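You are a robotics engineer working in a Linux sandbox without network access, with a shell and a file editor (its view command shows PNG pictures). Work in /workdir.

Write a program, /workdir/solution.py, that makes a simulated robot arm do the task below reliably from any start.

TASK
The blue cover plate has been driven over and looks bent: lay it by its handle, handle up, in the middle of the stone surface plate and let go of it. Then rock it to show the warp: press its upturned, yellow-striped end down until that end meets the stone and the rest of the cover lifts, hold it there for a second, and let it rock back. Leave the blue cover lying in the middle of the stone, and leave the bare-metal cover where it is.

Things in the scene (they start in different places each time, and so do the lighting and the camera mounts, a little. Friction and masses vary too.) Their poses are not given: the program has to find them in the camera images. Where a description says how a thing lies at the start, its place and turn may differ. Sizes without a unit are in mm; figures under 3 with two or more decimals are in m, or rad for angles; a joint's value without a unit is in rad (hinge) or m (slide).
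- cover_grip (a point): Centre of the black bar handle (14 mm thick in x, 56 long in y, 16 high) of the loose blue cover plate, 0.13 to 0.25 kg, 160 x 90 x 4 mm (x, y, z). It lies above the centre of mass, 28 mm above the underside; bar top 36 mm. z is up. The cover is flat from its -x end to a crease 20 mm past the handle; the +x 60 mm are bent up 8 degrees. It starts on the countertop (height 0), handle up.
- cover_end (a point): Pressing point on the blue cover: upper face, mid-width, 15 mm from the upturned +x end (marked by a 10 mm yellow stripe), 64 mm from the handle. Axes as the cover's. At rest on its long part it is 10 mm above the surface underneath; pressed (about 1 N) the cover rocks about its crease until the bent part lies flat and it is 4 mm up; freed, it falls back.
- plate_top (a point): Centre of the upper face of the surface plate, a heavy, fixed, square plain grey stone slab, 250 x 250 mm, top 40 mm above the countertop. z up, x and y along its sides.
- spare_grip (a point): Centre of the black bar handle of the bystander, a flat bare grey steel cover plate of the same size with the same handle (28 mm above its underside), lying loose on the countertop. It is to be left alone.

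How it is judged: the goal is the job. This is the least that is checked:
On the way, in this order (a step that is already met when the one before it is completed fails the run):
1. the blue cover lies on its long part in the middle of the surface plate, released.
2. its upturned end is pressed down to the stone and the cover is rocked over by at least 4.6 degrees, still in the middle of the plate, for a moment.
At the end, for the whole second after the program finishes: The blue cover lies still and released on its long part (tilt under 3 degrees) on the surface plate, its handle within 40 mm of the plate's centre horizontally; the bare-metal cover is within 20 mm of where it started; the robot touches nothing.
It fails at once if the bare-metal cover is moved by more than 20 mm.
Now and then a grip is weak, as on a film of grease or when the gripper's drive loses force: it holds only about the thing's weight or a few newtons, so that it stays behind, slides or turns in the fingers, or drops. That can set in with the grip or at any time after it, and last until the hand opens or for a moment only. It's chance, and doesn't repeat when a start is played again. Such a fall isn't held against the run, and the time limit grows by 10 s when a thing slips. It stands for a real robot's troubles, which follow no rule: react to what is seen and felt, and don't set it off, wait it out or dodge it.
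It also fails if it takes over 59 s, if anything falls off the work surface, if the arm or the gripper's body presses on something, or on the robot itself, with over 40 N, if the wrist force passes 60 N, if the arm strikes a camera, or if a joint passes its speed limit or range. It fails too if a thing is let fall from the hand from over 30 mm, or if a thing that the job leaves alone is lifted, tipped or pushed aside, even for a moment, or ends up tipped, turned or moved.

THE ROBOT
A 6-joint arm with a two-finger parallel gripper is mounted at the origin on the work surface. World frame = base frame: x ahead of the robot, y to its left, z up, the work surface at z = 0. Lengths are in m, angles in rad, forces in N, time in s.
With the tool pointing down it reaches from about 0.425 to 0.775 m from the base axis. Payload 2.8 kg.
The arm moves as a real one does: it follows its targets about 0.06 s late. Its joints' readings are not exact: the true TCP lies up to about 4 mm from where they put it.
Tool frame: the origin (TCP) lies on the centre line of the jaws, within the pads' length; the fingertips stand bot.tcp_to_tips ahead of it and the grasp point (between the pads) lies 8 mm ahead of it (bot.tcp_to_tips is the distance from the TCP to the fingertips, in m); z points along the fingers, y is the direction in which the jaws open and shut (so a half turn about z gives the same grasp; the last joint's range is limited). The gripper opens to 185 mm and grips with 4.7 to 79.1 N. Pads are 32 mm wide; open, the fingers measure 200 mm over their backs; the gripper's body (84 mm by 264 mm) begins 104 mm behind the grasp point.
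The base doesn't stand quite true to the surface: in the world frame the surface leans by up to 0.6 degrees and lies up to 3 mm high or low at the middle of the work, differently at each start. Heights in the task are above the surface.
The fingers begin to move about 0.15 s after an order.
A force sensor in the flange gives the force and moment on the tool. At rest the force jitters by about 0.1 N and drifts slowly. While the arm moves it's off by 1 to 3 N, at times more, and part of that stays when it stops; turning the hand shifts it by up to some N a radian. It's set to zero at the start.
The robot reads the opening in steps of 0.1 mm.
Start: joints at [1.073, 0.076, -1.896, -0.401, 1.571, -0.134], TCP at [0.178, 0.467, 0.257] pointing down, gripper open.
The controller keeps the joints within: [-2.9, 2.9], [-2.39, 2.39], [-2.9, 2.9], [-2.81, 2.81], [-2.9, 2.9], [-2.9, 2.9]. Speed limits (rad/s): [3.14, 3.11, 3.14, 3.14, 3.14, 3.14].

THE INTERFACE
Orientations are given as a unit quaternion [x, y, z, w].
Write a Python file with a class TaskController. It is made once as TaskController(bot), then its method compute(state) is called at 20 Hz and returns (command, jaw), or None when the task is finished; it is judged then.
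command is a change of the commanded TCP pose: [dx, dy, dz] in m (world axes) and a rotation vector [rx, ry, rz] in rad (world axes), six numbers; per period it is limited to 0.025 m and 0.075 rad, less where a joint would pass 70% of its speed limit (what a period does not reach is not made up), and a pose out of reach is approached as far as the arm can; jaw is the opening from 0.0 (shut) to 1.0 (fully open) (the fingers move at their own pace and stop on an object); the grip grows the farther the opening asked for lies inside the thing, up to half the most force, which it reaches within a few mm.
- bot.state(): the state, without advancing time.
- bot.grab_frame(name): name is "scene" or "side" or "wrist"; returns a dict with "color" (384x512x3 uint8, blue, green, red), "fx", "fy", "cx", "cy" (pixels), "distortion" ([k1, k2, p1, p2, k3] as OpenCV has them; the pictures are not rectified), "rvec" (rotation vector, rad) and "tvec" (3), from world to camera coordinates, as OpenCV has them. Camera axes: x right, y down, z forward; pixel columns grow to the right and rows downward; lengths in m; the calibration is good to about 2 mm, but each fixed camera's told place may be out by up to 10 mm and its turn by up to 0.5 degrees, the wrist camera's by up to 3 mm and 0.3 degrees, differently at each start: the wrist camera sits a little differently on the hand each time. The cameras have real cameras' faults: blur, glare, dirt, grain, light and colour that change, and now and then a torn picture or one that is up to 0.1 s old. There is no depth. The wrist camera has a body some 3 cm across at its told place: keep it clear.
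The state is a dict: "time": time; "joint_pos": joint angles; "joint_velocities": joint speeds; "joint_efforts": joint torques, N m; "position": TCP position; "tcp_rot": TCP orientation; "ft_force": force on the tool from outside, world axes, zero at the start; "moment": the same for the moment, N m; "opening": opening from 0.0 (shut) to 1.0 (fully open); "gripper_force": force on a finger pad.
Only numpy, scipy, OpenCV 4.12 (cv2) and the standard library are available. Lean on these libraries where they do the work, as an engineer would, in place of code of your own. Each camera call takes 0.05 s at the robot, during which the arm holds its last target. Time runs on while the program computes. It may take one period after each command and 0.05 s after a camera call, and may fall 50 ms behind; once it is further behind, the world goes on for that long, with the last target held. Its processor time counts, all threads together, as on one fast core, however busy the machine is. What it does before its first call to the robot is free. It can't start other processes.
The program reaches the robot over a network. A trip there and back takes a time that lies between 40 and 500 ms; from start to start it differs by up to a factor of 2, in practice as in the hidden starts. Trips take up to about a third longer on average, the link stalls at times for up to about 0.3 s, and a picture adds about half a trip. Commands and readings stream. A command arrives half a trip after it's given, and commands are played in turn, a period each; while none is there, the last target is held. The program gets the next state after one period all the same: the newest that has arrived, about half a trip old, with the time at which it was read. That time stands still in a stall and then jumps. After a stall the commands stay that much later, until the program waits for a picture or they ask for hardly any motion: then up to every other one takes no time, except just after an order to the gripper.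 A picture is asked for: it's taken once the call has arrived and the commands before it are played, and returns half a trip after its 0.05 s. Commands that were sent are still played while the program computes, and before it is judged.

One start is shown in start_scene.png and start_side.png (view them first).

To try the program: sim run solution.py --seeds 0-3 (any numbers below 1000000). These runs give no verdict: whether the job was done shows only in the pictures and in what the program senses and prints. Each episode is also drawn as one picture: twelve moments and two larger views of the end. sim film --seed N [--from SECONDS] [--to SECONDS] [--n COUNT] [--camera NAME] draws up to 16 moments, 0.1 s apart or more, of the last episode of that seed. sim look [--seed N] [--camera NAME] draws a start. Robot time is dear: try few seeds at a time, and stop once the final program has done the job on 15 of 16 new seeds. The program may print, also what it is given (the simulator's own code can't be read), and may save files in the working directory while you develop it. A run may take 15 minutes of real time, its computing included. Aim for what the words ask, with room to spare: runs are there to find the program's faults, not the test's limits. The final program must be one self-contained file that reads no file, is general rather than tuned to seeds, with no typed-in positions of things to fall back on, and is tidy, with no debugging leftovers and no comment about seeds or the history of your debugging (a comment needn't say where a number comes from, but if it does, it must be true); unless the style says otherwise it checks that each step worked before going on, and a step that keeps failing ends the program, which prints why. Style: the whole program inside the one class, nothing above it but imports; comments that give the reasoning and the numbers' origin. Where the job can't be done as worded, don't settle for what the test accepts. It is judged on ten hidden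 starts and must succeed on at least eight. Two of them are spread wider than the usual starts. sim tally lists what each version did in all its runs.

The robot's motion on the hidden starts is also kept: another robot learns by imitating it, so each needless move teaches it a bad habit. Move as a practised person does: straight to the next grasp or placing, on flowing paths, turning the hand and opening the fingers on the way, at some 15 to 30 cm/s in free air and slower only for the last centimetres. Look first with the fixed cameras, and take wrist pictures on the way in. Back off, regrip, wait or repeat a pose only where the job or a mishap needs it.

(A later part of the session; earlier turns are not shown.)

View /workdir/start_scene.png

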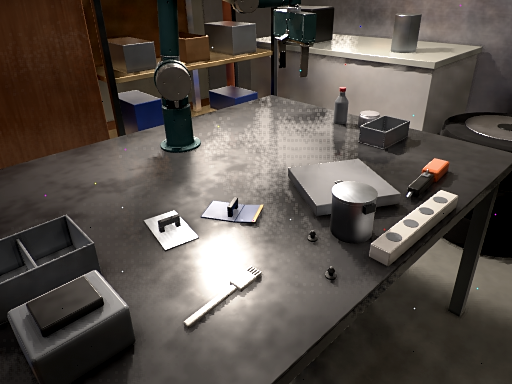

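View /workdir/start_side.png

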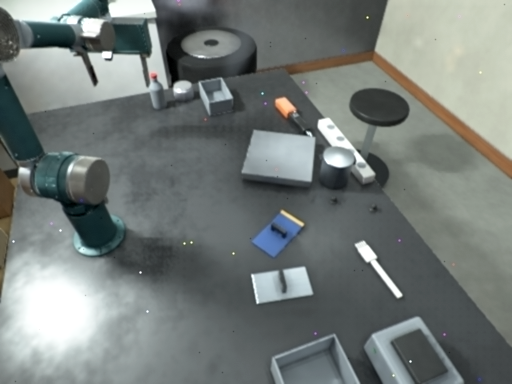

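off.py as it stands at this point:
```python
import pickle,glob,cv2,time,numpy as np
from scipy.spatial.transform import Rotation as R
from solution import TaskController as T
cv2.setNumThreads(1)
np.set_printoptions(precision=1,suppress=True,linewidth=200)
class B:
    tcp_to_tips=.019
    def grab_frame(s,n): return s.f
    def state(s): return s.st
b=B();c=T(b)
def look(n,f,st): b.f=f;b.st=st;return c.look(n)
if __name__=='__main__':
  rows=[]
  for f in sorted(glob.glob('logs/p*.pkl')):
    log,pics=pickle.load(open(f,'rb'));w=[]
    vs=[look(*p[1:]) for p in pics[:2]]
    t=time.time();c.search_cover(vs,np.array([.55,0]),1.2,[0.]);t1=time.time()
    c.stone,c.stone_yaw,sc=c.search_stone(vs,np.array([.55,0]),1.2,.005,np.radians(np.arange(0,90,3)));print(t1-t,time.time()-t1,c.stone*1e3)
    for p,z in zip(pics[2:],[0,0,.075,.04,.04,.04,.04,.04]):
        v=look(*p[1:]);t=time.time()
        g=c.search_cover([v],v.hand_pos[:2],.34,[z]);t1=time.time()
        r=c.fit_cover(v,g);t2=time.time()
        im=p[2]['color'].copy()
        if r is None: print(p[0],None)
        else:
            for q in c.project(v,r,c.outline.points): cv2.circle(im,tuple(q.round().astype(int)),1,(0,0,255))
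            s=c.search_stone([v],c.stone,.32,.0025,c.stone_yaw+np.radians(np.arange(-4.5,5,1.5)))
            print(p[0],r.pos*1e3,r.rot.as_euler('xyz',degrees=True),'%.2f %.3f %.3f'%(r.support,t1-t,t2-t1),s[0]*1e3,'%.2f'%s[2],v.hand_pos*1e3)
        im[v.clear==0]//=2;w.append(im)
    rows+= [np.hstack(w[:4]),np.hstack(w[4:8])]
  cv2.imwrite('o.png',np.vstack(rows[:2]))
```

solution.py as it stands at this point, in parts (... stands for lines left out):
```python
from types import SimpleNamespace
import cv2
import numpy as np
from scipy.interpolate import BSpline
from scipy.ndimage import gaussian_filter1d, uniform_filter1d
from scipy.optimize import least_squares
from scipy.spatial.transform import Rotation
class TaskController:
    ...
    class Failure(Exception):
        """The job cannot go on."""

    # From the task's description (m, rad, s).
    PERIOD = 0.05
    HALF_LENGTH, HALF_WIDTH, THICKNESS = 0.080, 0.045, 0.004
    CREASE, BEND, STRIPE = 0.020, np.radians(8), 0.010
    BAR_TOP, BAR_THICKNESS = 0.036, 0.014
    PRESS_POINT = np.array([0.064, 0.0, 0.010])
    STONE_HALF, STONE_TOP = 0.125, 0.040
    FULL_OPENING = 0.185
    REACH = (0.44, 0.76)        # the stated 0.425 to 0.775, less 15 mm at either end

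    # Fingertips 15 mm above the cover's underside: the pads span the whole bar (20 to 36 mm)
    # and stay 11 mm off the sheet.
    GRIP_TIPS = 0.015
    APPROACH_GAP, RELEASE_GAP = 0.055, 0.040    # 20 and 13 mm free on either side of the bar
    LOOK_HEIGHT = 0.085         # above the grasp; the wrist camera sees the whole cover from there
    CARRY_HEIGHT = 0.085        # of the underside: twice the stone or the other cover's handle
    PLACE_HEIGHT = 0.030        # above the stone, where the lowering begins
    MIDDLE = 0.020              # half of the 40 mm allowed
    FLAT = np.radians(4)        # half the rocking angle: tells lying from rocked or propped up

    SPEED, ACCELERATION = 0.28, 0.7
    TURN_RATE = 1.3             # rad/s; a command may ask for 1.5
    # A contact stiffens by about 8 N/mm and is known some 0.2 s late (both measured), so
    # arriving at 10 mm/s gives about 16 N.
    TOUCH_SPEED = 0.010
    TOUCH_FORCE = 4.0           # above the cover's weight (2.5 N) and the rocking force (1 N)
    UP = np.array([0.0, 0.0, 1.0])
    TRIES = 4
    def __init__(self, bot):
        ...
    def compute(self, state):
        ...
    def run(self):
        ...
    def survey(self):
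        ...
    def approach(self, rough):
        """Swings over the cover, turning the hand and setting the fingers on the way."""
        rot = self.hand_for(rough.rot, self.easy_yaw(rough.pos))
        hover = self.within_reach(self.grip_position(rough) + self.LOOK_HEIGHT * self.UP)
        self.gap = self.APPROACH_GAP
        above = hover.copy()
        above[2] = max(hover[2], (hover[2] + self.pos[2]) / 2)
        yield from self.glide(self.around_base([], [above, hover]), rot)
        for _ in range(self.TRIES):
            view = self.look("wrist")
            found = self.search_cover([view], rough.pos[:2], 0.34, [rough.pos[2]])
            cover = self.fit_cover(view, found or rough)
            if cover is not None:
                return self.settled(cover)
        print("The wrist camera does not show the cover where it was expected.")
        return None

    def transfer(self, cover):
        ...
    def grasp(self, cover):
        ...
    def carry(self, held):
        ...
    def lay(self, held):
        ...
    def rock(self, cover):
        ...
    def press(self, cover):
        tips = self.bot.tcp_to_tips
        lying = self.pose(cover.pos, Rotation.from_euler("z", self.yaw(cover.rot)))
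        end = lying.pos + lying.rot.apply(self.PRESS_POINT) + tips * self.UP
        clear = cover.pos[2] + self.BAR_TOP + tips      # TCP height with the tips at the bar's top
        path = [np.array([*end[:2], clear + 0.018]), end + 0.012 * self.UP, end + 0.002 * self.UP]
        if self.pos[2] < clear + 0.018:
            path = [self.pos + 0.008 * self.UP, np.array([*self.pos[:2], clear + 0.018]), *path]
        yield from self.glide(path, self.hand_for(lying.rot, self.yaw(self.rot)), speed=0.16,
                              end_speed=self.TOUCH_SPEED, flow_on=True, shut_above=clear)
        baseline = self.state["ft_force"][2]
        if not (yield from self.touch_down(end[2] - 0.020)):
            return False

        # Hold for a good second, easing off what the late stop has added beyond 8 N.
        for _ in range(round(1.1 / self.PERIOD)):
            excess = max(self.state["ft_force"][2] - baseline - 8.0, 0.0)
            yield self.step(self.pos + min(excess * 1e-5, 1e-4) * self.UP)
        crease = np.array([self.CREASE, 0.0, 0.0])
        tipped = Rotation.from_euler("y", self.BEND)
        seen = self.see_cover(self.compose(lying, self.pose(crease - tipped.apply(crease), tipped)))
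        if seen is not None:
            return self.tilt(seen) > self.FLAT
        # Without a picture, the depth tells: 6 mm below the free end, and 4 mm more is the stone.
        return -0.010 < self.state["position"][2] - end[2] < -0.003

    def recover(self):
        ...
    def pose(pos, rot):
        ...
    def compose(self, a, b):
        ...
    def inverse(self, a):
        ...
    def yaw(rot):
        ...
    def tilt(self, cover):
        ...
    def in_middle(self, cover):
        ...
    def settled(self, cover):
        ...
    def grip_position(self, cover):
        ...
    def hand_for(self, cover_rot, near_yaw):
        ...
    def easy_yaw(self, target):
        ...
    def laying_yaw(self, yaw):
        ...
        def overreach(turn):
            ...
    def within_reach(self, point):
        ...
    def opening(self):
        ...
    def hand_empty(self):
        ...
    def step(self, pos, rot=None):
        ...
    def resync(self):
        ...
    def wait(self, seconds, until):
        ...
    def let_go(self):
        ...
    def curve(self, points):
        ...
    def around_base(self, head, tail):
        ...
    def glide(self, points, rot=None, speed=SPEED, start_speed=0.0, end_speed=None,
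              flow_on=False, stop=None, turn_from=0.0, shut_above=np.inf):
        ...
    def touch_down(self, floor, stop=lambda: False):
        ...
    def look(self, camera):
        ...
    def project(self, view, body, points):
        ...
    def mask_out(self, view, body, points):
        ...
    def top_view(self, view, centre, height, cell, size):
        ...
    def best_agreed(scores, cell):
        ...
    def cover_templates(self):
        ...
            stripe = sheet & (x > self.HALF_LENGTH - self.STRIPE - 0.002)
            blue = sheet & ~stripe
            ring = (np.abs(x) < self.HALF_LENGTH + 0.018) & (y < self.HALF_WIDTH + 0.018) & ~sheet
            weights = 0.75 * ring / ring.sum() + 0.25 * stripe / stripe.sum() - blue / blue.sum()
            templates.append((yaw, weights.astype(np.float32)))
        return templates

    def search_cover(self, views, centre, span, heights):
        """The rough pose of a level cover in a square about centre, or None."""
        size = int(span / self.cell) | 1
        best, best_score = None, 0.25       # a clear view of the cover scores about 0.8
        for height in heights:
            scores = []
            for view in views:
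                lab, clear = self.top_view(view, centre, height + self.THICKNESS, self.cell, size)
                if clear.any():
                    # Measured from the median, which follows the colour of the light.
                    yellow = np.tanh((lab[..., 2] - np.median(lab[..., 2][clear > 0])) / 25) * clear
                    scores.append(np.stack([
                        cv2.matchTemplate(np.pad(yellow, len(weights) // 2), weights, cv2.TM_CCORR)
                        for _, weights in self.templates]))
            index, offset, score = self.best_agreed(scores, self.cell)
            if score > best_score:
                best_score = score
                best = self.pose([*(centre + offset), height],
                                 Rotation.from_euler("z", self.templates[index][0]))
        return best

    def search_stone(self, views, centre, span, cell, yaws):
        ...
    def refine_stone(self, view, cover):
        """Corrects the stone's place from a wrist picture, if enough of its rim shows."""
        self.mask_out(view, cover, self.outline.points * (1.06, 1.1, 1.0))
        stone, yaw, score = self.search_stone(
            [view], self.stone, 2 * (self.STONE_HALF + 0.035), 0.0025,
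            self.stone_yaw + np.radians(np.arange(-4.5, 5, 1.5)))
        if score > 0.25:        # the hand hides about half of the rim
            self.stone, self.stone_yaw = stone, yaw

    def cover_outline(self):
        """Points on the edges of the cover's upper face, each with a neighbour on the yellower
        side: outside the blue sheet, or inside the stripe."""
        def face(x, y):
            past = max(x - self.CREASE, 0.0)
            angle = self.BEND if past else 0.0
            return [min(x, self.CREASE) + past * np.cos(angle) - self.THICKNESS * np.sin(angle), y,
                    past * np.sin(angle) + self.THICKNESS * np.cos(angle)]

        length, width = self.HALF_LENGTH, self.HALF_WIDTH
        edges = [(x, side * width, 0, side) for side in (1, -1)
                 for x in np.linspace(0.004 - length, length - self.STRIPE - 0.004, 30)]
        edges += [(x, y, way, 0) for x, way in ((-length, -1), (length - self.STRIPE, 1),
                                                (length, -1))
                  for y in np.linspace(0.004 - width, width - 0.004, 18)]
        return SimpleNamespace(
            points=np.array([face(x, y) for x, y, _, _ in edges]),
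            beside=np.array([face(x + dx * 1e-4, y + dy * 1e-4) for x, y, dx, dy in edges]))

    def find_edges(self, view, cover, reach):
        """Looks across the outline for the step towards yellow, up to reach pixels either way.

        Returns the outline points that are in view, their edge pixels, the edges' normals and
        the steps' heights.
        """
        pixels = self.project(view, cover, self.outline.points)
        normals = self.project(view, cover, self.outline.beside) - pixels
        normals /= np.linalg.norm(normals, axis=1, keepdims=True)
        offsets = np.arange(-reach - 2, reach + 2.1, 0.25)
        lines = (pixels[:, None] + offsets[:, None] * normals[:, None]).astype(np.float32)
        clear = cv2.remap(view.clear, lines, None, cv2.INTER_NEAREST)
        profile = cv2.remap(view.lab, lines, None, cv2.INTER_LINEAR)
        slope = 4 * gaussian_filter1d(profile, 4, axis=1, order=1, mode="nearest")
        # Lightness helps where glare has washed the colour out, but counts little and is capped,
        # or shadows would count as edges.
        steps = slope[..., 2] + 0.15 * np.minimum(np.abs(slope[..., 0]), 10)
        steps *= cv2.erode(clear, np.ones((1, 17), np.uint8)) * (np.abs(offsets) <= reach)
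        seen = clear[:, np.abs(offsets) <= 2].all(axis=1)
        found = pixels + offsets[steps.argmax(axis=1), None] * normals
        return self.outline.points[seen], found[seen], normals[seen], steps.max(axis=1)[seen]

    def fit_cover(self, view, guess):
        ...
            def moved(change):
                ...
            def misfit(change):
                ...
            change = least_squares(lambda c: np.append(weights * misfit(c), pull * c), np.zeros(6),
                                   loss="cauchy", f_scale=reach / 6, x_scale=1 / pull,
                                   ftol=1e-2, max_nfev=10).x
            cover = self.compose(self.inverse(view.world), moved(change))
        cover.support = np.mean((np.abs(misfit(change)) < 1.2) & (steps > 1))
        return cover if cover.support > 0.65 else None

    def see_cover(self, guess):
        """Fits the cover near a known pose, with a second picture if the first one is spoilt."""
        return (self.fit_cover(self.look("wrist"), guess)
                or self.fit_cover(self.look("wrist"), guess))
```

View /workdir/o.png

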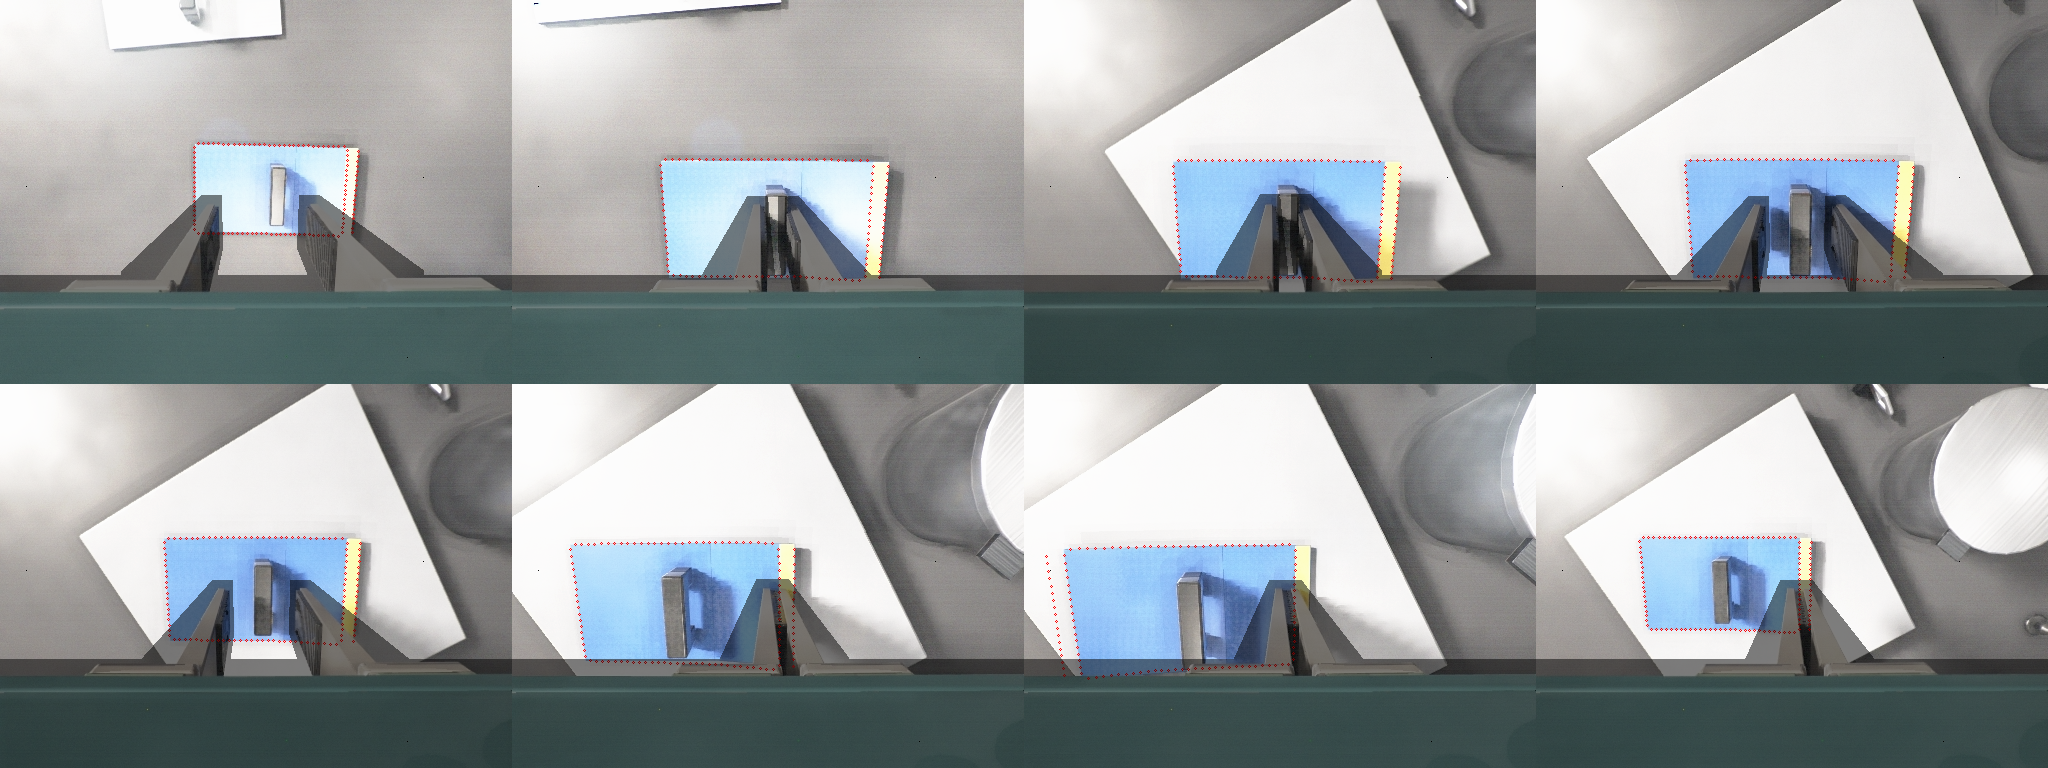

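```bash
cd /workdir; python3 - <<'E'
s=open('solution.py').read()
a=s.index("    def cover_outline(self):"); b=s.index("    def find_edges")
s=s[:a]+'''    def cover_outline(self):
        """Points on the edges of the sheet's upper face and of the bar's top.

        Each has the direction in which the picture turns from blue towards yellow: out of the
        sheet, into the stripe, into the bar. The bar stands 32 mm above the sheet, so its edges
        are what fixes the tilt.
        """
        def face(x, y):
            past = max(x - self.CREASE, 0.0)
            angle = self.BEND if past else 0.0
            return [min(x, self.CREASE) + past * np.cos(angle) - self.THICKNESS * np.sin(angle), y,
                    past * np.sin(angle) + self.THICKNESS * np.cos(angle)]

        length, width = self.HALF_LENGTH, self.HALF_WIDTH
        edges = [(face(x, side * width), (0, side, 0)) for side in (1, -1)
                 for x in np.linspace(0.004 - length, length - self.STRIPE - 0.004, 30)]
        edges += [(face(x, y), (way, 0, 0))
                  for x, way in ((-length, -1), (length - self.STRIPE, 1), (length, -1))
                  for y in np.linspace(0.004 - width, width - 0.004, 18)]
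        half_x, half_y = self.BAR_THICKNESS / 2, self.BAR_LENGTH / 2
        for side in (1, -1):
            edges += [((side * half_x, y, self.BAR_TOP), (-side, 0, 0))
                      for y in np.linspace(0.003 - half_y, half_y - 0.003, 14)]
            edges += [((x, side * half_y, self.BAR_TOP), (0, -side, 0))
                      for x in np.linspace(0.003 - half_x, half_x - 0.003, 5)]
        points, ways = np.array(edges).swapaxes(0, 1)
        return SimpleNamespace(points=points, ways=ways, on_bar=points[:, 2] == self.BAR_TOP)

'''+s[b:]
s=s.replace("normals = self.project(view, cover, self.outline.beside) - pixels","normals = self.project(view, cover, self.outline.points + 1e-4 * self.outline.ways) - pixels")
s=s.replace('''        seen = clear[:, np.abs(offsets) <= 2].all(axis=1)
''','''        # Where the camera sees the bar's black side, the edge of its top does not show.
        sight = self.outline.points - self.inverse(self.compose(view.world, cover)).pos
        facing = np.sum(sight * self.outline.ways, axis=1) / np.linalg.norm(sight, axis=1) > 0.04
        seen = clear[:, np.abs(offsets) <= 2].all(axis=1) & ~(self.outline.on_bar & facing)
''')
s=s.replace("BAR_TOP, BAR_THICKNESS = 0.036, 0.014","BAR_TOP, BAR_THICKNESS, BAR_LENGTH = 0.036, 0.014, 0.056")
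s=s.replace('''    def see_cover(self''','''    def stripe_first(self, view, cover):
        """The pose, turned by half a turn if the cover's other end is plainly the yellower."""
        turned = self.compose(cover, self.pose(np.zeros(3), Rotation.from_euler("z", np.pi)))
        band = [[x, y, 0.008] for x in self.HALF_LENGTH - self.STRIPE * np.linspace(0, 1.5, 7)
                for y in np.linspace(-0.8, 0.8, 9) * self.HALF_WIDTH]
        yellow = []
        for body in (cover, turned):
            spots = self.project(view, body, band).astype(np.float32)[None]
            clear = cv2.remap(view.clear, spots, None, cv2.INTER_NEAREST) > 0
            if clear.sum() < 12:
                return cover
            colours = cv2.remap(view.lab, spots, None, cv2.INTER_LINEAR)[clear]
            yellow.append(np.percentile(colours[:, 2], 85))
        return turned if yellow[1] > yellow[0] + 10 else cover

    def see_cover(self''')
s=s.replace('''            found = self.search_cover([view], rough.pos[:2], 0.34, [rough.pos[2]])
            cover = self.fit_cover(view, found or rough)
''','''            found = self.search_cover([view], rough.pos[:2], 0.34, [rough.pos[2]], rough)
            cover = self.fit_cover(view, self.stripe_first(view, found or rough))
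''')
s=s.replace('''    def search_cover(self, views, centre, span, heights):
        """The rough pose of a level cover in a square about centre, or None."""
''','''    def search_cover(self, views, centre, span, heights, like=None):
        """The rough pose of a level cover in a square about centre, or None.

        Given a pose that it is like, only yaws within 45 degrees of that one's are tried.
        """
        templates = [(yaw, weights) for yaw, weights in self.templates
                     if like is None or np.cos(yaw - self.yaw(like.rot)) > 0.7]
''').replace("for _, weights in self.templates]))","for _, weights in templates]))").replace("self.templates[index][0]","templates[index][0]")
s=s.replace('''    FLAT = np.radians(4)        # half the rocking angle: tells lying from rocked or propped up
''','''    LEVEL = np.radians(7)       # half the tilt of a cover propped on the stone's rim or a handle
''')
s=s.replace("return self.tilt(seen) > self.FLAT","return self.tilt(seen) > self.BEND / 2").replace("self.FLAT","self.LEVEL")
s=s.replace("self.outline.points * (1.06, 1.1, 1.0)","self.outline.points * (1.06, 1.1, 1)")
open('solution.py','w').write(s)
o=open('off.py').read()
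o=o.replace("g=c.search_cover([v],v.hand_pos[:2],.34,[z]);","g=c.stripe_first(v,c.search_cover([v],v.hand_pos[:2],.34,[z],g0));").replace("t=time.time();c.search_cover(vs","t=time.time();g0=c.search_cover(vs")
open('off.py','w').write(o)
E
python3 off.py
```

```text
0.07059884071350098 0.08574080467224121 [574.2 147.2]
go [ 477.4 -307.9    5.5] [ -4.4  -1.  -51.3] 0.82 0.003 0.026 [551.7 169.7] 0.00 [ 462.8 -297.5  122.2]
close [ 478.7 -308.2    2.9] [  0.1  -1.4 -49.8] 1.00 0.003 0.018 [591.7 104.7] 0.00 [ 479.  -308.3   35.8]
carry [572.  147.5  78.6] [ -0.5  -1.7 -49.7] 1.00 0.003 0.017 [584.2 134.7] 0.47 [573.5 148.1 110. ]
open [575.2 146.7  43.6] [ -0.    0.3 -50. ] 0.97 0.002 0.017 [586.7 134.7] 0.43 [574.7 147.6  75.9]
hop [574.7 146.3  43.5] [ -2.1   0.4 -50. ] 0.96 0.002 0.016 [586.7 134.7] 0.47 [573.7 147.5 115.1]
press [574.4 147.1  41.7] [ -0.    1.6 -49.9] 1.00 0.005 0.018 [586.7 134.7] 0.32 [615.5  97.9  76.7]
hold [575.2 146.6  45.9] [ -0.1   9.2 -50. ] 1.00 0.002 0.025 [586.7 134.7] 0.29 [615.9  98.7  66.1]
up [574.1 146.4  42.5] [ -1.6   1.6 -50.3] 1.00 0.002 0.015 [584.2 134.7] 0.49 [615.9  98.6 146.3]
0.04039502143859863 0.08119964599609375 [610.6 195. ]
go [ 468.5 -240.4   -3.2] [ 2.4  0.5 22.8] 0.97 0.002 0.017 [450.6  35. ] 0.00 [ 478.  -236.6  120.9]
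close [ 469.5 -240.8   -2.4] [ 0.5  0.3 19.8] 0.99 0.002 0.018 [643.1 165. ] 0.01 [ 470.2 -239.5   35.8]
carry [608.6 191.9  73.8] [ 0.4  0.6 19.7] 0.98 0.002 0.017 [603.1 177.5] 0.50 [610.  193.5 110. ]
open [611.3 194.4  40. ] [ 0.1  0.5 19.8] 0.94 0.002 0.019 [603.1 180. ] 0.41 [611.1 195.5  75.9]
hop [611.  194.3  39.9] [ 0.5  0.5 19.8] 1.00 0.003 0.020 [603.1 177.5] 0.50 [610.3 195.3 115.4]
press [610.6 194.8  38.7] [ 0.7  1.3 19.7] 1.00 0.002 0.017 [603.1 180. ] 0.26 [671.2 217.3  78.1]
hold [611.2 194.7  42.2] [-0.2  9.1 19.9] 1.00 0.002 0.023 [603.1 180. ] 0.22 [671.3 217.4  64.3]
up [610.3 194.5  38.3] [ 0.8  1.2 19.6] 1.00 0.002 0.015 [603.1 177.5] 0.56 [671.4 217.4 144.4]
0.03976869583129883 0.07764816284179688 [623.9 158.9]
go [ 556.4 -290.6    0.2] [  -2.3    0.1 -108.9] 0.96 0.003 0.016 [463.9  -1.1] 0.00 [ 565.8 -296.6  122. ]
close [ 558.1 -289.1    0.2] [  -0.6   -0.2 -110. ] 1.00 0.002 0.017 [648.9 126.4] 0.00 [ 558.  -291.4   35.6]
carry [623.4 161.4  77.4] [  -0.8   -0.5 -109.8] 1.00 0.002 0.015 [623.9 171.4] 0.46 [624.4 159.1 110.9]
open [624.  161.6  38.4] [  -0.3   -0.1 -109.8] 0.89 0.002 0.015 [623.9 168.9] 0.45 [623.8 159.4  70.4]
hop [623.6 161.5  38.2] [  -1.2   -0.1 -109.9] 0.91 0.002 0.017 [623.9 168.9] 0.48 [623.5 159.4 110.3]
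press [623.2 162.2  36.4] [  -0.6    0.7 -110. ] 1.00 0.002 0.016 [621.4 168.9] 0.31 [602.9  99.   73.9]
hold [623.8 161.9  40.1] [  -0.8    8.4 -109.6] 1.00 0.002 0.017 [623.9 171.4] 0.30 [603.   99.   61.6]
up [623.2 162.   35.9] [  -0.7    0.7 -110.9] 0.99 0.002 0.016 [623.9 168.9] 0.49 [602.6  99.2 141.3]
```

```bash
cd /workdir; cat > devtail.py <<'E'

Base=TaskController
class TaskController(Base):
    def __init__(s,bot):
        s.log=[];s.pics=[]
        class W:
            def __getattr__(w,k): return getattr(bot,k)
            def grab_frame(w,n):
                f=bot.grab_frame(n); s.pics.append((s.tag,n,f,bot.state())); return f
        s.tag='start'
        super().__init__(W())
    def where(s):
        g=s.job;n=[]
        while g is not None and hasattr(g,'gi_code'): n.append(g.gi_code.co_name); g=g.gi_yieldfrom
        return '/'.join(n[1:])
    def fit_cover(s,v,g):
        r=super().fit_cover(v,g)
        print('  fit %.1f'%s.state['time'],s.tag,None if r is None else '%s %s %.2f'%((r.pos*1e3).round(1),r.rot.as_euler('xyz',degrees=True).round(1),r.support))
        return r
    def refine_stone(s,v,c):
        a=s.stone; super().refine_stone(v,c); print('  stone',(a*1e3).round(),(s.stone*1e3).round())
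    def hook(s,r): return r
    def compute(s,st):
        r=super().compute(st); s.tag=s.where()
        s.log.append((s.tag,st,s.pos.copy(),s.gap))
        if r is None:
            import pickle,os
            pickle.dump((s.log,s.pics),open('/workdir/logs/d%d.pkl'%os.getpid(),'wb'));print('  log',os.getpid(),'q6 max %.2f'%max(abs(l[1]['joint_pos'][5]) for l in s.log))
            return None
        return s.hook(r)
E
cat solution.py devtail.py > dev.py; sim run dev.py --seeds 3-6
```

```text
seed 3: ran (17.02 s, 0.27 s of it while the program computed)
  peaks (forces smoothed over 0.04 s; joint_speed as a share of its limit): {'wrist_N': 21.38, 'joint_speed': 0.22}
  printed:
      fit 4.3 approach/glide [ 463.7 -278.8   -2.2] [ 1.8  0.  40.1] 0.98
      fit 8.7 transfer/carry/glide [556.4 236.2  67.5] [-0.1  0.6 40.1] 0.98
      stone [558. 237.] [553. 247.]
      fit 10.7 transfer/lay/let_go/wait [553.5 248.2  38.9] [-0.3 -0.2 40. ] 0.89
      fit 14.4 rock/press [554.  248.3  40.9] [-0.8  8.8 40.1] 1.00
      fit 15.7 rock/glide [553.6 248.2  37.7] [ 0.7  1.  40. ] 1.00
    Done: the cover was rocked and lies in the middle of the stone.
      log 11341 q6 max 1.22
seed 4: ran (17.21 s, 0.26 s of it while the program computed)
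  peaks (forces smoothed over 0.04 s; joint_speed as a share of its limit): {'wrist_N': 23.14, 'joint_speed': 0.2}
  printed:
      fit 4.5 approach/glide [ 477.8 -294.3    1. ] [ 2.   1.3 79.3] 0.96
      fit 8.8 transfer/carry/glide [504.3 203.5  68.9] [ 1.   1.6 79.4] 0.95
      stone [506. 204.] [518. 189.]
      fit 11.2 transfer/lay/let_go/wait [520.6 189.6  39.1] [ 0.1  0.9 79.3] 0.94
      fit 14.6 rock/press [521.2 189.6  41.5] [ 0.3  9.3 79.2] 0.99
      fit 15.9 rock/glide [520.4 188.7  38.3] [ 1.4  1.1 81.1] 0.97
    Done: the cover was rocked and lies in the middle of the stone.
      log 11347 q6 max 0.52
seed 5: ran (15.47 s, 0.26 s of it while the program computed)
  peaks (forces smoothed over 0.04 s; joint_speed as a share of its limit): {'wrist_N': 19.59, 'joint_speed': 0.2}
  printed:
      fit 3.8 approach/glide [ 514.4 -141.1   -3. ] [ 1.3  0.1 81.4] 0.97
      fit 7.5 transfer/carry/glide [513.7 187.8  67.3] [ 0.5  0.7 81.2] 0.97
      stone [515. 189.] [518. 184.]
      fit 9.5 transfer/lay/let_go/wait [519.  185.1  38.9] [ 1.   0.5 81.2] 0.93
      fit 12.9 rock/press [519.1 184.9  40.8] [-0.1  9.2 80.9] 0.97
      fit 14.2 rock/glide [518.8 183.8  37.7] [ 1.3  1.2 82.4] 0.99
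    Done: the cover was rocked and lies in the middle of the stone.
      log 11345 q6 max 0.48
seed 6: ran (16.59 s, 0.28 s of it while the program computed)
  peaks (forces smoothed over 0.04 s; joint_speed as a share of its limit): {'wrist_N': 51.11, 'joint_speed': 0.2}
  printed:
      fit 4.1 approach/glide [ 533.9 -163.2    3.2] [  1.9   0.5 122.3] 0.96
      fit 8.3 transfer/carry/glide [449.2 283.   71.2] [  1.3   0.6 122.6] 0.99
      stone [449. 283.] [452. 271.]
      fit 9.9 transfer/lay/let_go/wait [453.7 271.4  44.7] [  0.5   0.3 122.5] 0.94
      fit 14.0 rock/press [454.6 271.7  46.6] [ -0.2   8.8 121.8] 1.00
      fit 15.3 rock/glide [453.5 271.1  44.6] [  1.7   0.9 124.4] 0.99
    Done: the cover was rocked and lies in the middle of the stone.
      log 11350 q6 max 0.98
seed 3 drawn, picture: /workdir/pics/film_31_3.png
seed 4 drawn, picture: /workdir/pics/film_31_4.png
seed 5 drawn, picture: /workdir/pics/film_31_5.png
seed 6 drawn, picture: /workdir/pics/film_31_6.png
4 run
```

```bash
cd /workdir; cat > tr.py <<'E'
import pickle,sys,numpy as np,cv2
log,pics=pickle.load(open('logs/d%s.pkl'%sys.argv[1],'rb'))
a,b=float(sys.argv[2]),float(sys.argv[3])
np.set_printoptions(suppress=True,linewidth=200)
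for tag,st,p,g in log:
    if a<=st['time']<=b: print('%.2f'%st['time'],tag[-22:],(p*1e3).round(1),'z %.1f'%(st['position'][2]*1e3),st['ft_force'].round(1),'%.0f %.1f %.1f'%(g*1e3,st['opening']*185,st['gripper_force']))
E
python3 tr.py 11350 7.8 15.5
```

```text
7.80 transfer/carry/glide [451.7 271.4 110.1] z 116.3 [ 2.5 -2.2 -1.8] 0 13.8 39.5
7.85 transfer/carry/glide [450.6 277.  108.6] z 115.2 [ 2.5 -1.7 -1.5] 0 13.8 39.5
7.90 transfer/carry/glide [449.9 280.8 106.9] z 114.0 [ 2.6 -2.1 -1.5] 0 13.8 39.5
7.94 transfer/carry/glide [449.6 282.7 105.3] z 112.9 [ 3.1 -2.2 -1.5] 0 13.8 39.5
8.00 transfer/carry/glide [449.5 283.1 104.3] z 110.8 [ 3.  -2.  -2.2] 0 13.8 39.5
8.05 transfer/carry/glide [449.5 283.2 104. ] z 108.5 [ 2.4 -1.8 -2.6] 0 13.8 39.5
8.11 transfer/lay/glide [449.5 282.7 103.4] z 106.1 [ 2.4 -1.5 -2. ] 0 13.8 39.5
8.32 transfer/lay/glide [449.7 281.3 101.5] z 103.9 [ 2.9 -2.6 -1.8] 0 13.8 39.5
8.37 transfer/lay/glide [449.9 279.7  99.2] z 104.0 [ 2.5 -2.9 -2.4] 0 13.8 39.5
8.42 transfer/lay/glide [450.1 278.2  96.8] z 104.5 [ 2.3 -2.7 -2.2] 0 13.8 39.5
8.46 transfer/lay/glide [450.3 276.7  94.4] z 104.8 [ 1.8 -2.3 -1.4] 0 13.8 39.5
8.52 transfer/lay/glide [450.5 275.2  91.9] z 104.2 [ 3.3 -1.5 -0.4] 0 13.8 39.5
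8.57 transfer/lay/glide [450.7 273.9  89.4] z 101.8 [ 3.3 -1.5 -0.9] 0 13.8 39.5
8.62 transfer/lay/glide [450.8 272.8  86.9] z 98.3 [ 3.1 -2.6 -1.9] 0 13.8 39.5
8.66 transfer/lay/glide [450.9 272.   84.7] z 95.4 [ 2.5 -2.8 -2.1] 0 13.8 39.5
8.72 transfer/lay/glide [451.  271.5  83.1] z 92.0 [ 2.7 -2.6 -1.4] 0 13.8 39.5
8.77 transfer/lay/glide [451.  271.2  81.8] z 89.2 [ 2.8 -2.6 -1.7] 0 13.8 39.5
8.82 transfer/lay/glide [451.  271.1  80.9] z 86.6 [ 2.5 -2.9 -1.9] 0 13.8 39.5
8.87 transfer/lay/glide [451.  271.   80.1] z 84.3 [ 2.7 -3.1 -2. ] 0 13.8 39.5
8.91 transfer/lay/glide [451.  271.   79.6] z 82.8 [ 2.7 -3.1 -2.3] 0 13.8 39.5
8.97 ransfer/lay/touch_down [451.  271.   79.1] z 81.6 [ 3.1 -2.4 -2.2] 0 13.8 39.5
9.02 ransfer/lay/touch_down [451.  271.   78.6] z 80.9 [ 3.3 -2.  -1.8] 0 13.8 39.5
9.07 ransfer/lay/touch_down [451.  271.   78.1] z 80.5 [ 3.  -2.1 -2.2] 0 13.8 39.5
9.12 ransfer/lay/touch_down [451.  271.   77.6] z 80.2 [ 3.1 -2.4 -2.3] 0 13.8 39.5
9.18 ransfer/lay/touch_down [451.  271.   77.1] z 79.8 [ 3.  -2.7 -2. ] 0 13.8 39.5
9.22 ransfer/lay/touch_down [451.  271.   76.6] z 79.4 [ 3.  -2.8 -2.1] 0 13.8 39.5
9.27 ransfer/lay/touch_down [451.  271.   76.1] z 78.9 [ 3.1 -3.1 -2.1] 0 13.8 39.5
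9.32 ransfer/lay/touch_down [451.  271.   75.6] z 78.3 [ 2.9 -3.1 -1.8] 0 13.8 39.5
9.37 ransfer/lay/touch_down [451.  271.   75.1] z 77.8 [ 3.2 -3.  -2.1] 0 13.8 39.5
9.42 ansfer/lay/let_go/wait [451.  271.   75.1] z 77.4 [-0.3 -4.8  4.5] 40 13.8 39.6
9.47 ansfer/lay/let_go/wait [451.  271.   75.1] z 77.4 [-4.  -6.2 11.3] 40 13.8 39.6
9.52 ansfer/lay/let_go/wait [451.  271.   75.1] z 77.3 [-7.1 -7.7 17.2] 40 13.8 39.6
9.57 ansfer/lay/let_go/wait [451.  271.   75.1] z 77.3 [-6.6 -7.1 17.4] 40 13.8 39.6
9.62 ansfer/lay/let_go/wait [451.  271.   75.1] z 77.3 [-6.2 -7.1 16.6] 40 13.8 39.6
9.68 ansfer/lay/let_go/wait [451.  271.   75.1] z 77.1 [ 1.9 -4.4 -0.7] 40 16.0 0.0
9.72 ansfer/lay/let_go/wait [451.  271.   75.1] z 76.8 [ 3.  -3.3 -0.6] 40 21.5 0.0
9.77 rock/press/glide [451.  271.   75.9] z 76.6 [ 2.6 -3.  -0.1] 40 29.8 0.0
9.97 rock/press/glide [451.  271.   78.5] z 76.3 [ 2.9 -2.7  0.3] 40 39.8 0.0
10.03 rock/press/glide [451.  271.   82.7] z 76.3 [ 3.  -2.8  0.5] 40 40.0 0.0
10.07 rock/press/glide [451.  271.   88.7] z 76.3 [ 3.6 -2.5  1.3] 40 40.0 0.0
10.12 rock/press/glide [451. 271.  96.] z 75.9 [ 3.6 -2.3 -0.1] 40 40.0 0.0
10.18 rock/press/glide [451.  271.1 102.1] z 77.1 [ 3.2 -2.7 -1.1] 40 40.0 0.0
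10.22 rock/press/glide [450.4 272.2 106.8] z 80.6 [ 2.3 -3.2 -1.2] 0 40.0 0.0
10.28 rock/press/glide [449.  274.6 110.6] z 88.1 [ 2.3 -3.  -1.1] 0 40.0 0.0
10.32 rock/press/glide [446.6 278.5 113.8] z 94.7 [ 2.1 -2.9 -0.5] 0 40.0 0.0
10.38 rock/press/glide [443.3 284.3 116.1] z 102.0 [ 2.7 -2.7  0.8] 0 40.0 0.0
10.43 rock/press/glide [439.3 291.1 117.3] z 107.3 [ 3.3 -3.8  0.5] 0 40.0 0.0
10.47 rock/press/glide [435.4 297.9 117.7] z 111.0 [ 3.9 -3.8  0.5] 0 38.7 0.0
10.53 rock/press/glide [431.4 304.7 117.4] z 113.7 [ 3.9 -3.6 -0.1] 0 32.4 0.0
10.57 rock/press/glide [427.5 311.4 116.4] z 115.9 [ 3.4 -4.2  1. ] 0 24.0 0.0
10.63 rock/press/glide [424.  317.4 114.3] z 117.3 [ 3.  -3.6  0.6] 0 13.5 0.0
10.68 rock/press/glide [421.5 321.6 111.4] z 117.8 [ 3.2 -3.4 -0.4] 0 6.2 0.0
10.72 rock/press/glide [420.1 324.1 107.9] z 118.3 [ 3.1 -2.9  0.5] 0 2.2 0.0
10.78 rock/press/glide [419.4 325.3 103.5] z 117.0 [ 2.3 -3.  -0.5] 0 0.7 0.0
10.82 rock/press/glide [419.3 325.4  97.9] z 114.8 [ 2.1 -2.2  0.1] 0 0.4 0.0
10.88 rock/press/glide [419.3 325.4  91.8] z 112.1 [ 2.  -2.4  0.5] 0 0.4 0.0
10.93 rock/press/glide [419.3 325.4  87.3] z 109.0 [ 2.5 -1.7  1.7] 0 0.4 0.0
10.97 rock/press/glide [419.3 325.4  83.9] z 104.5 [ 2.6 -2.5  1.5] 0 0.4 0.0
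11.03 rock/press/glide [419.3 325.4  81.3] z 98.5 [ 2.2 -1.7  1.9] 0 0.4 0.0
11.07 rock/press/glide [419.3 325.4  79.5] z 92.0 [ 2.4 -2.3  0.1] 0 0.4 0.0
11.12 rock/press/glide [419.3 325.4  78.1] z 86.7 [ 2.7 -2.7 -0.3] 0 0.4 0.0
11.18 rock/press/glide [419.3 325.4  77. ] z 83.2 [ 3.3 -3.  -0.1] 0 0.4 0.0
11.22 rock/press/glide [419.3 325.4  76.2] z 81.0 [ 3.1 -2.6  0. ] 0 0.4 0.0
11.28 rock/press/glide [419.3 325.4  75.7] z 79.6 [ 2.7 -2.8  0.4] 0 0.4 0.0
11.32 rock/press/touch_down [419.3 325.4  75.2] z 78.7 [ 2.9 -2.5  0.7] 0 0.4 0.0
11.38 rock/press/touch_down [419.3 325.4  74.7] z 78.0 [ 2.8 -2.9  0.4] 0 0.4 0.0
11.43 rock/press/touch_down [419.3 325.4  74.2] z 77.4 [ 2.4 -2.7  0.5] 0 0.4 0.0
11.47 rock/press/touch_down [419.3 325.4  73.7] z 76.9 [ 2.5 -2.6  0.7] 0 0.4 0.0
11.53 rock/press/touch_down [419.3 325.4  73.2] z 76.4 [ 3.  -2.6  0.5] 0 0.4 0.0
11.57 rock/press/touch_down [419.3 325.4  72.7] z 75.8 [ 3.2 -3.   0.4] 0 0.4 0.0
11.63 rock/press/touch_down [419.3 325.4  72.2] z 75.1 [ 2.9 -2.9  0.2] 0 0.4 0.0
11.68 rock/press/touch_down [419.3 325.4  71.7] z 74.6 [ 3.1 -3.   0.4] 0 0.4 0.0
11.72 rock/press/touch_down [419.3 325.4  71.2] z 74.0 [ 3.3 -2.6  0.7] 0 0.4 0.0
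11.78 rock/press/touch_down [419.3 325.4  70.7] z 73.4 [ 2.7 -2.3  1.7] 0 0.4 0.4
11.82 rock/press/touch_down [419.3 325.4  70.2] z 72.9 [ 2.6 -2.2  1.6] 0 0.4 0.4
11.88 rock/press/touch_down [419.3 325.4  69.7] z 72.4 [ 2.6 -2.   1.6] 0 0.4 0.5
11.93 rock/press/touch_down [419.3 325.4  69.2] z 71.9 [ 2.7 -2.4  1.6] 0 0.4 0.5
11.97 rock/press/touch_down [419.3 325.4  68.7] z 71.4 [ 2.2 -2.   1.6] 0 0.4 0.5
12.03 rock/press/touch_down [419.3 325.4  68.2] z 70.8 [ 2.4 -1.8  1.4] 0 0.4 0.5
12.07 rock/press/touch_down [419.3 325.4  67.7] z 70.3 [ 2.3 -2.1  1.4] 0 0.4 0.5
12.12 rock/press/touch_down [419.3 325.4  67.2] z 69.8 [ 2.3 -1.9  1.6] 0 0.4 0.5
12.18 rock/press/touch_down [419.3 325.4  66.7] z 69.2 [ 2.5 -2.   1.5] 0 0.4 0.5
12.22 rock/press/touch_down [419.3 325.4  66.2] z 68.7 [ 2.4 -1.8  1.5] 0 0.4 0.5
12.22 rock/press/touch_down [419.3 325.4  65.7] z 68.7 [ 2.4 -1.8  1.5] 0 0.4 0.5
12.22 rock/press/touch_down [419.3 325.4  65.2] z 68.7 [ 2.4 -1.8  1.5] 0 0.4 0.5
12.38 rock/press/touch_down [419.3 325.4  64.7] z 67.2 [ 2.9 -2.3  1.5] 0 0.4 0.5
12.43 rock/press/touch_down [419.3 325.4  64.2] z 67.2 [ 2.7 -1.9  1.8] 0 0.4 0.5
12.47 rock/press/touch_down [419.3 325.4  63.7] z 67.3 [ 1.3 -2.6  1.9] 0 0.4 0.5
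12.53 rock/press/touch_down [419.3 325.4  63.2] z 67.0 [ 1.8 -2.7  1.9] 0 0.4 0.5
12.57 rock/press/touch_down [419.3 325.4  62.7] z 66.5 [ 2.1 -2.   1.9] 0 0.4 0.6
12.63 rock/press [419.3 325.4  62.8] z 66.2 [-15.  -12.7  30.4] 0 0.4 14.7
12.68 rock/press [419.3 325.4  62.9] z 66.2 [-16.9 -13.5  33. ] 0 0.4 16.0
12.72 rock/press [419.3 325.4  63. ] z 66.2 [-22.  -16.9  40.6] 0 0.4 20.0
12.78 rock/press [419.3 325.4  63.1] z 66.2 [-14.7 -12.2  32.6] 0 0.4 16.0
12.82 rock/press [419.3 325.4  63.2] z 66.2 [-20.4 -15.2  42.8] 0 0.4 21.1
12.88 rock/press [419.3 325.4  63.3] z 66.2 [-21.4 -15.7  44.8] 0 0.4 22.3
12.93 rock/press [419.3 325.4  63.4] z 66.2 [-21.2 -15.5  43.6] 0 0.4 21.7
12.98 rock/press [419.3 325.4  63.5] z 66.2 [-20.9 -15.3  43.6] 0 0.4 21.7
13.03 rock/press [419.3 325.4  63.6] z 66.2 [-21.1 -15.1  43.5] 0 0.4 21.7
13.07 rock/press [419.3 325.4  63.7] z 66.2 [-20.8 -15.2  44. ] 0 0.4 21.7
13.12 rock/press [419.3 325.4  63.8] z 66.2 [-21.  -15.3  43.8] 0 0.4 21.7
13.18 rock/press [419.3 325.4  63.9] z 66.2 [-20.9 -15.4  43.8] 0 0.4 21.7
13.22 rock/press [419.3 325.4  64. ] z 66.2 [-21.  -15.6  43.6] 0 0.4 21.7
13.28 rock/press [419.3 325.4  64.1] z 66.2 [-21.1 -15.3  43.5] 0 0.4 21.7
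13.32 rock/press [419.3 325.4  64.2] z 66.2 [-20.8 -15.4  43.7] 0 0.4 21.7
13.38 rock/press [419.3 325.4  64.3] z 66.2 [-20.9 -15.3  43.4] 0 0.4 21.7
13.43 rock/press [419.3 325.4  64.4] z 66.2 [-20.6 -15.5  43.7] 0 0.4 21.7
13.47 rock/press [419.3 325.4  64.5] z 66.2 [-21.3 -15.4  43.7] 0 0.4 21.7
13.53 rock/press [419.3 325.4  64.6] z 66.2 [-20.8 -15.5  43.6] 0 0.4 21.7
13.57 rock/press [419.3 325.4  64.7] z 66.2 [-20.8 -15.   43.6] 0 0.4 21.7
13.62 rock/press [419.3 325.4  64.8] z 66.2 [-20.9 -15.3  43.7] 0 0.4 21.7
13.68 rock/press [419.3 325.4  64.9] z 66.2 [-20.8 -15.3  43.8] 0 0.4 21.7
13.72 rock/glide [419.3 325.4  65.6] z 66.2 [-20.8 -15.2  43.8] 0 0.4 21.7
14.05 rock/glide [419.3 325.4  66.7] z 66.2 [-12.8  -9.8  33.4] 0 0.4 16.6
14.10 rock/glide [419.3 325.4  67.9] z 66.2 [-12.5  -9.6  33.3] 0 0.4 16.5
14.14 rock/glide [419.3 325.4  69.1] z 66.3 [-1.6 -2.4 19.7] 0 0.4 9.7
14.20 rock/glide [419.3 325.4  70.2] z 66.4 [7.5 0.8 8. ] 0 0.4 3.7
14.25 rock/glide [419.3 325.4  71.4] z 66.4 [ 5.8 -1.9  4. ] 0 0.4 2.0
14.30 rock/glide [419.3 325.4  72.5] z 66.4 [ 3.9 -2.4  1.2] 0 0.4 0.5
14.35 rock/glide [419.3 325.4  73.7] z 66.8 [ 3.9 -2.5  0.9] 0 0.4 0.4
14.41 rock/glide [419.3 325.4  74.9] z 68.1 [ 2.9 -2.6  0.4] 0 0.4 0.4
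14.45 rock/glide [419.3 325.4  77.4] z 69.4 [ 2.1 -2.6  0.4] 0 0.4 0.4
14.50 rock/glide [419.3 325.4  80.9] z 71.3 [ 2.6 -3.6  0.7] 0 0.4 0.4
14.55 rock/glide [419.3 325.4  86.1] z 73.2 [ 2.6 -3.4  0.8] 0 0.4 0.4
14.60 rock/glide [419.3 325.4  92.6] z 75.1 [ 2.7 -2.5 -0.8] 0 0.4 0.0
14.66 rock/glide [419.3 325.4  99.9] z 78.5 [ 2.9 -3.4 -1.1] 0 0.4 0.0
14.70 rock/glide [419.3 325.4 107.5] z 82.1 [ 3.6 -3.2 -0.8] 0 0.4 0.0
14.74 rock/glide [419.3 325.4 114.9] z 86.8 [ 2.7 -2.9 -0.9] 0 0.4 0.0
14.80 rock/glide [419.3 325.4 121.7] z 95.0 [ 2.6 -2.6 -0.8] 0 0.4 0.0
14.85 rock/glide [419.3 325.4 127.2] z 102.9 [ 2.3 -2.7 -0.5] 0 0.4 0.0
14.90 rock/glide [419.3 325.4 131.2] z 111.2 [ 2.1 -2.3  0.2] 0 0.4 0.0
14.95 rock/glide [419.3 325.4 133.5] z 119.0 [ 2.3 -3.3  0. ] 0 0.4 0.0
15.01 rock/glide [419.3 325.4 134.6] z 127.0 [ 2.8 -2.9  0.7] 0 0.4 0.0
15.05 rock/glide [419.3 325.4 134.9] z 131.4 [ 2.5 -3.2  0.9] 0 0.4 0.0
15.10  [419.3 325.4 134.9] z 135.0 [ 3.  -2.3  1.1] 0 0.4 0.0
```

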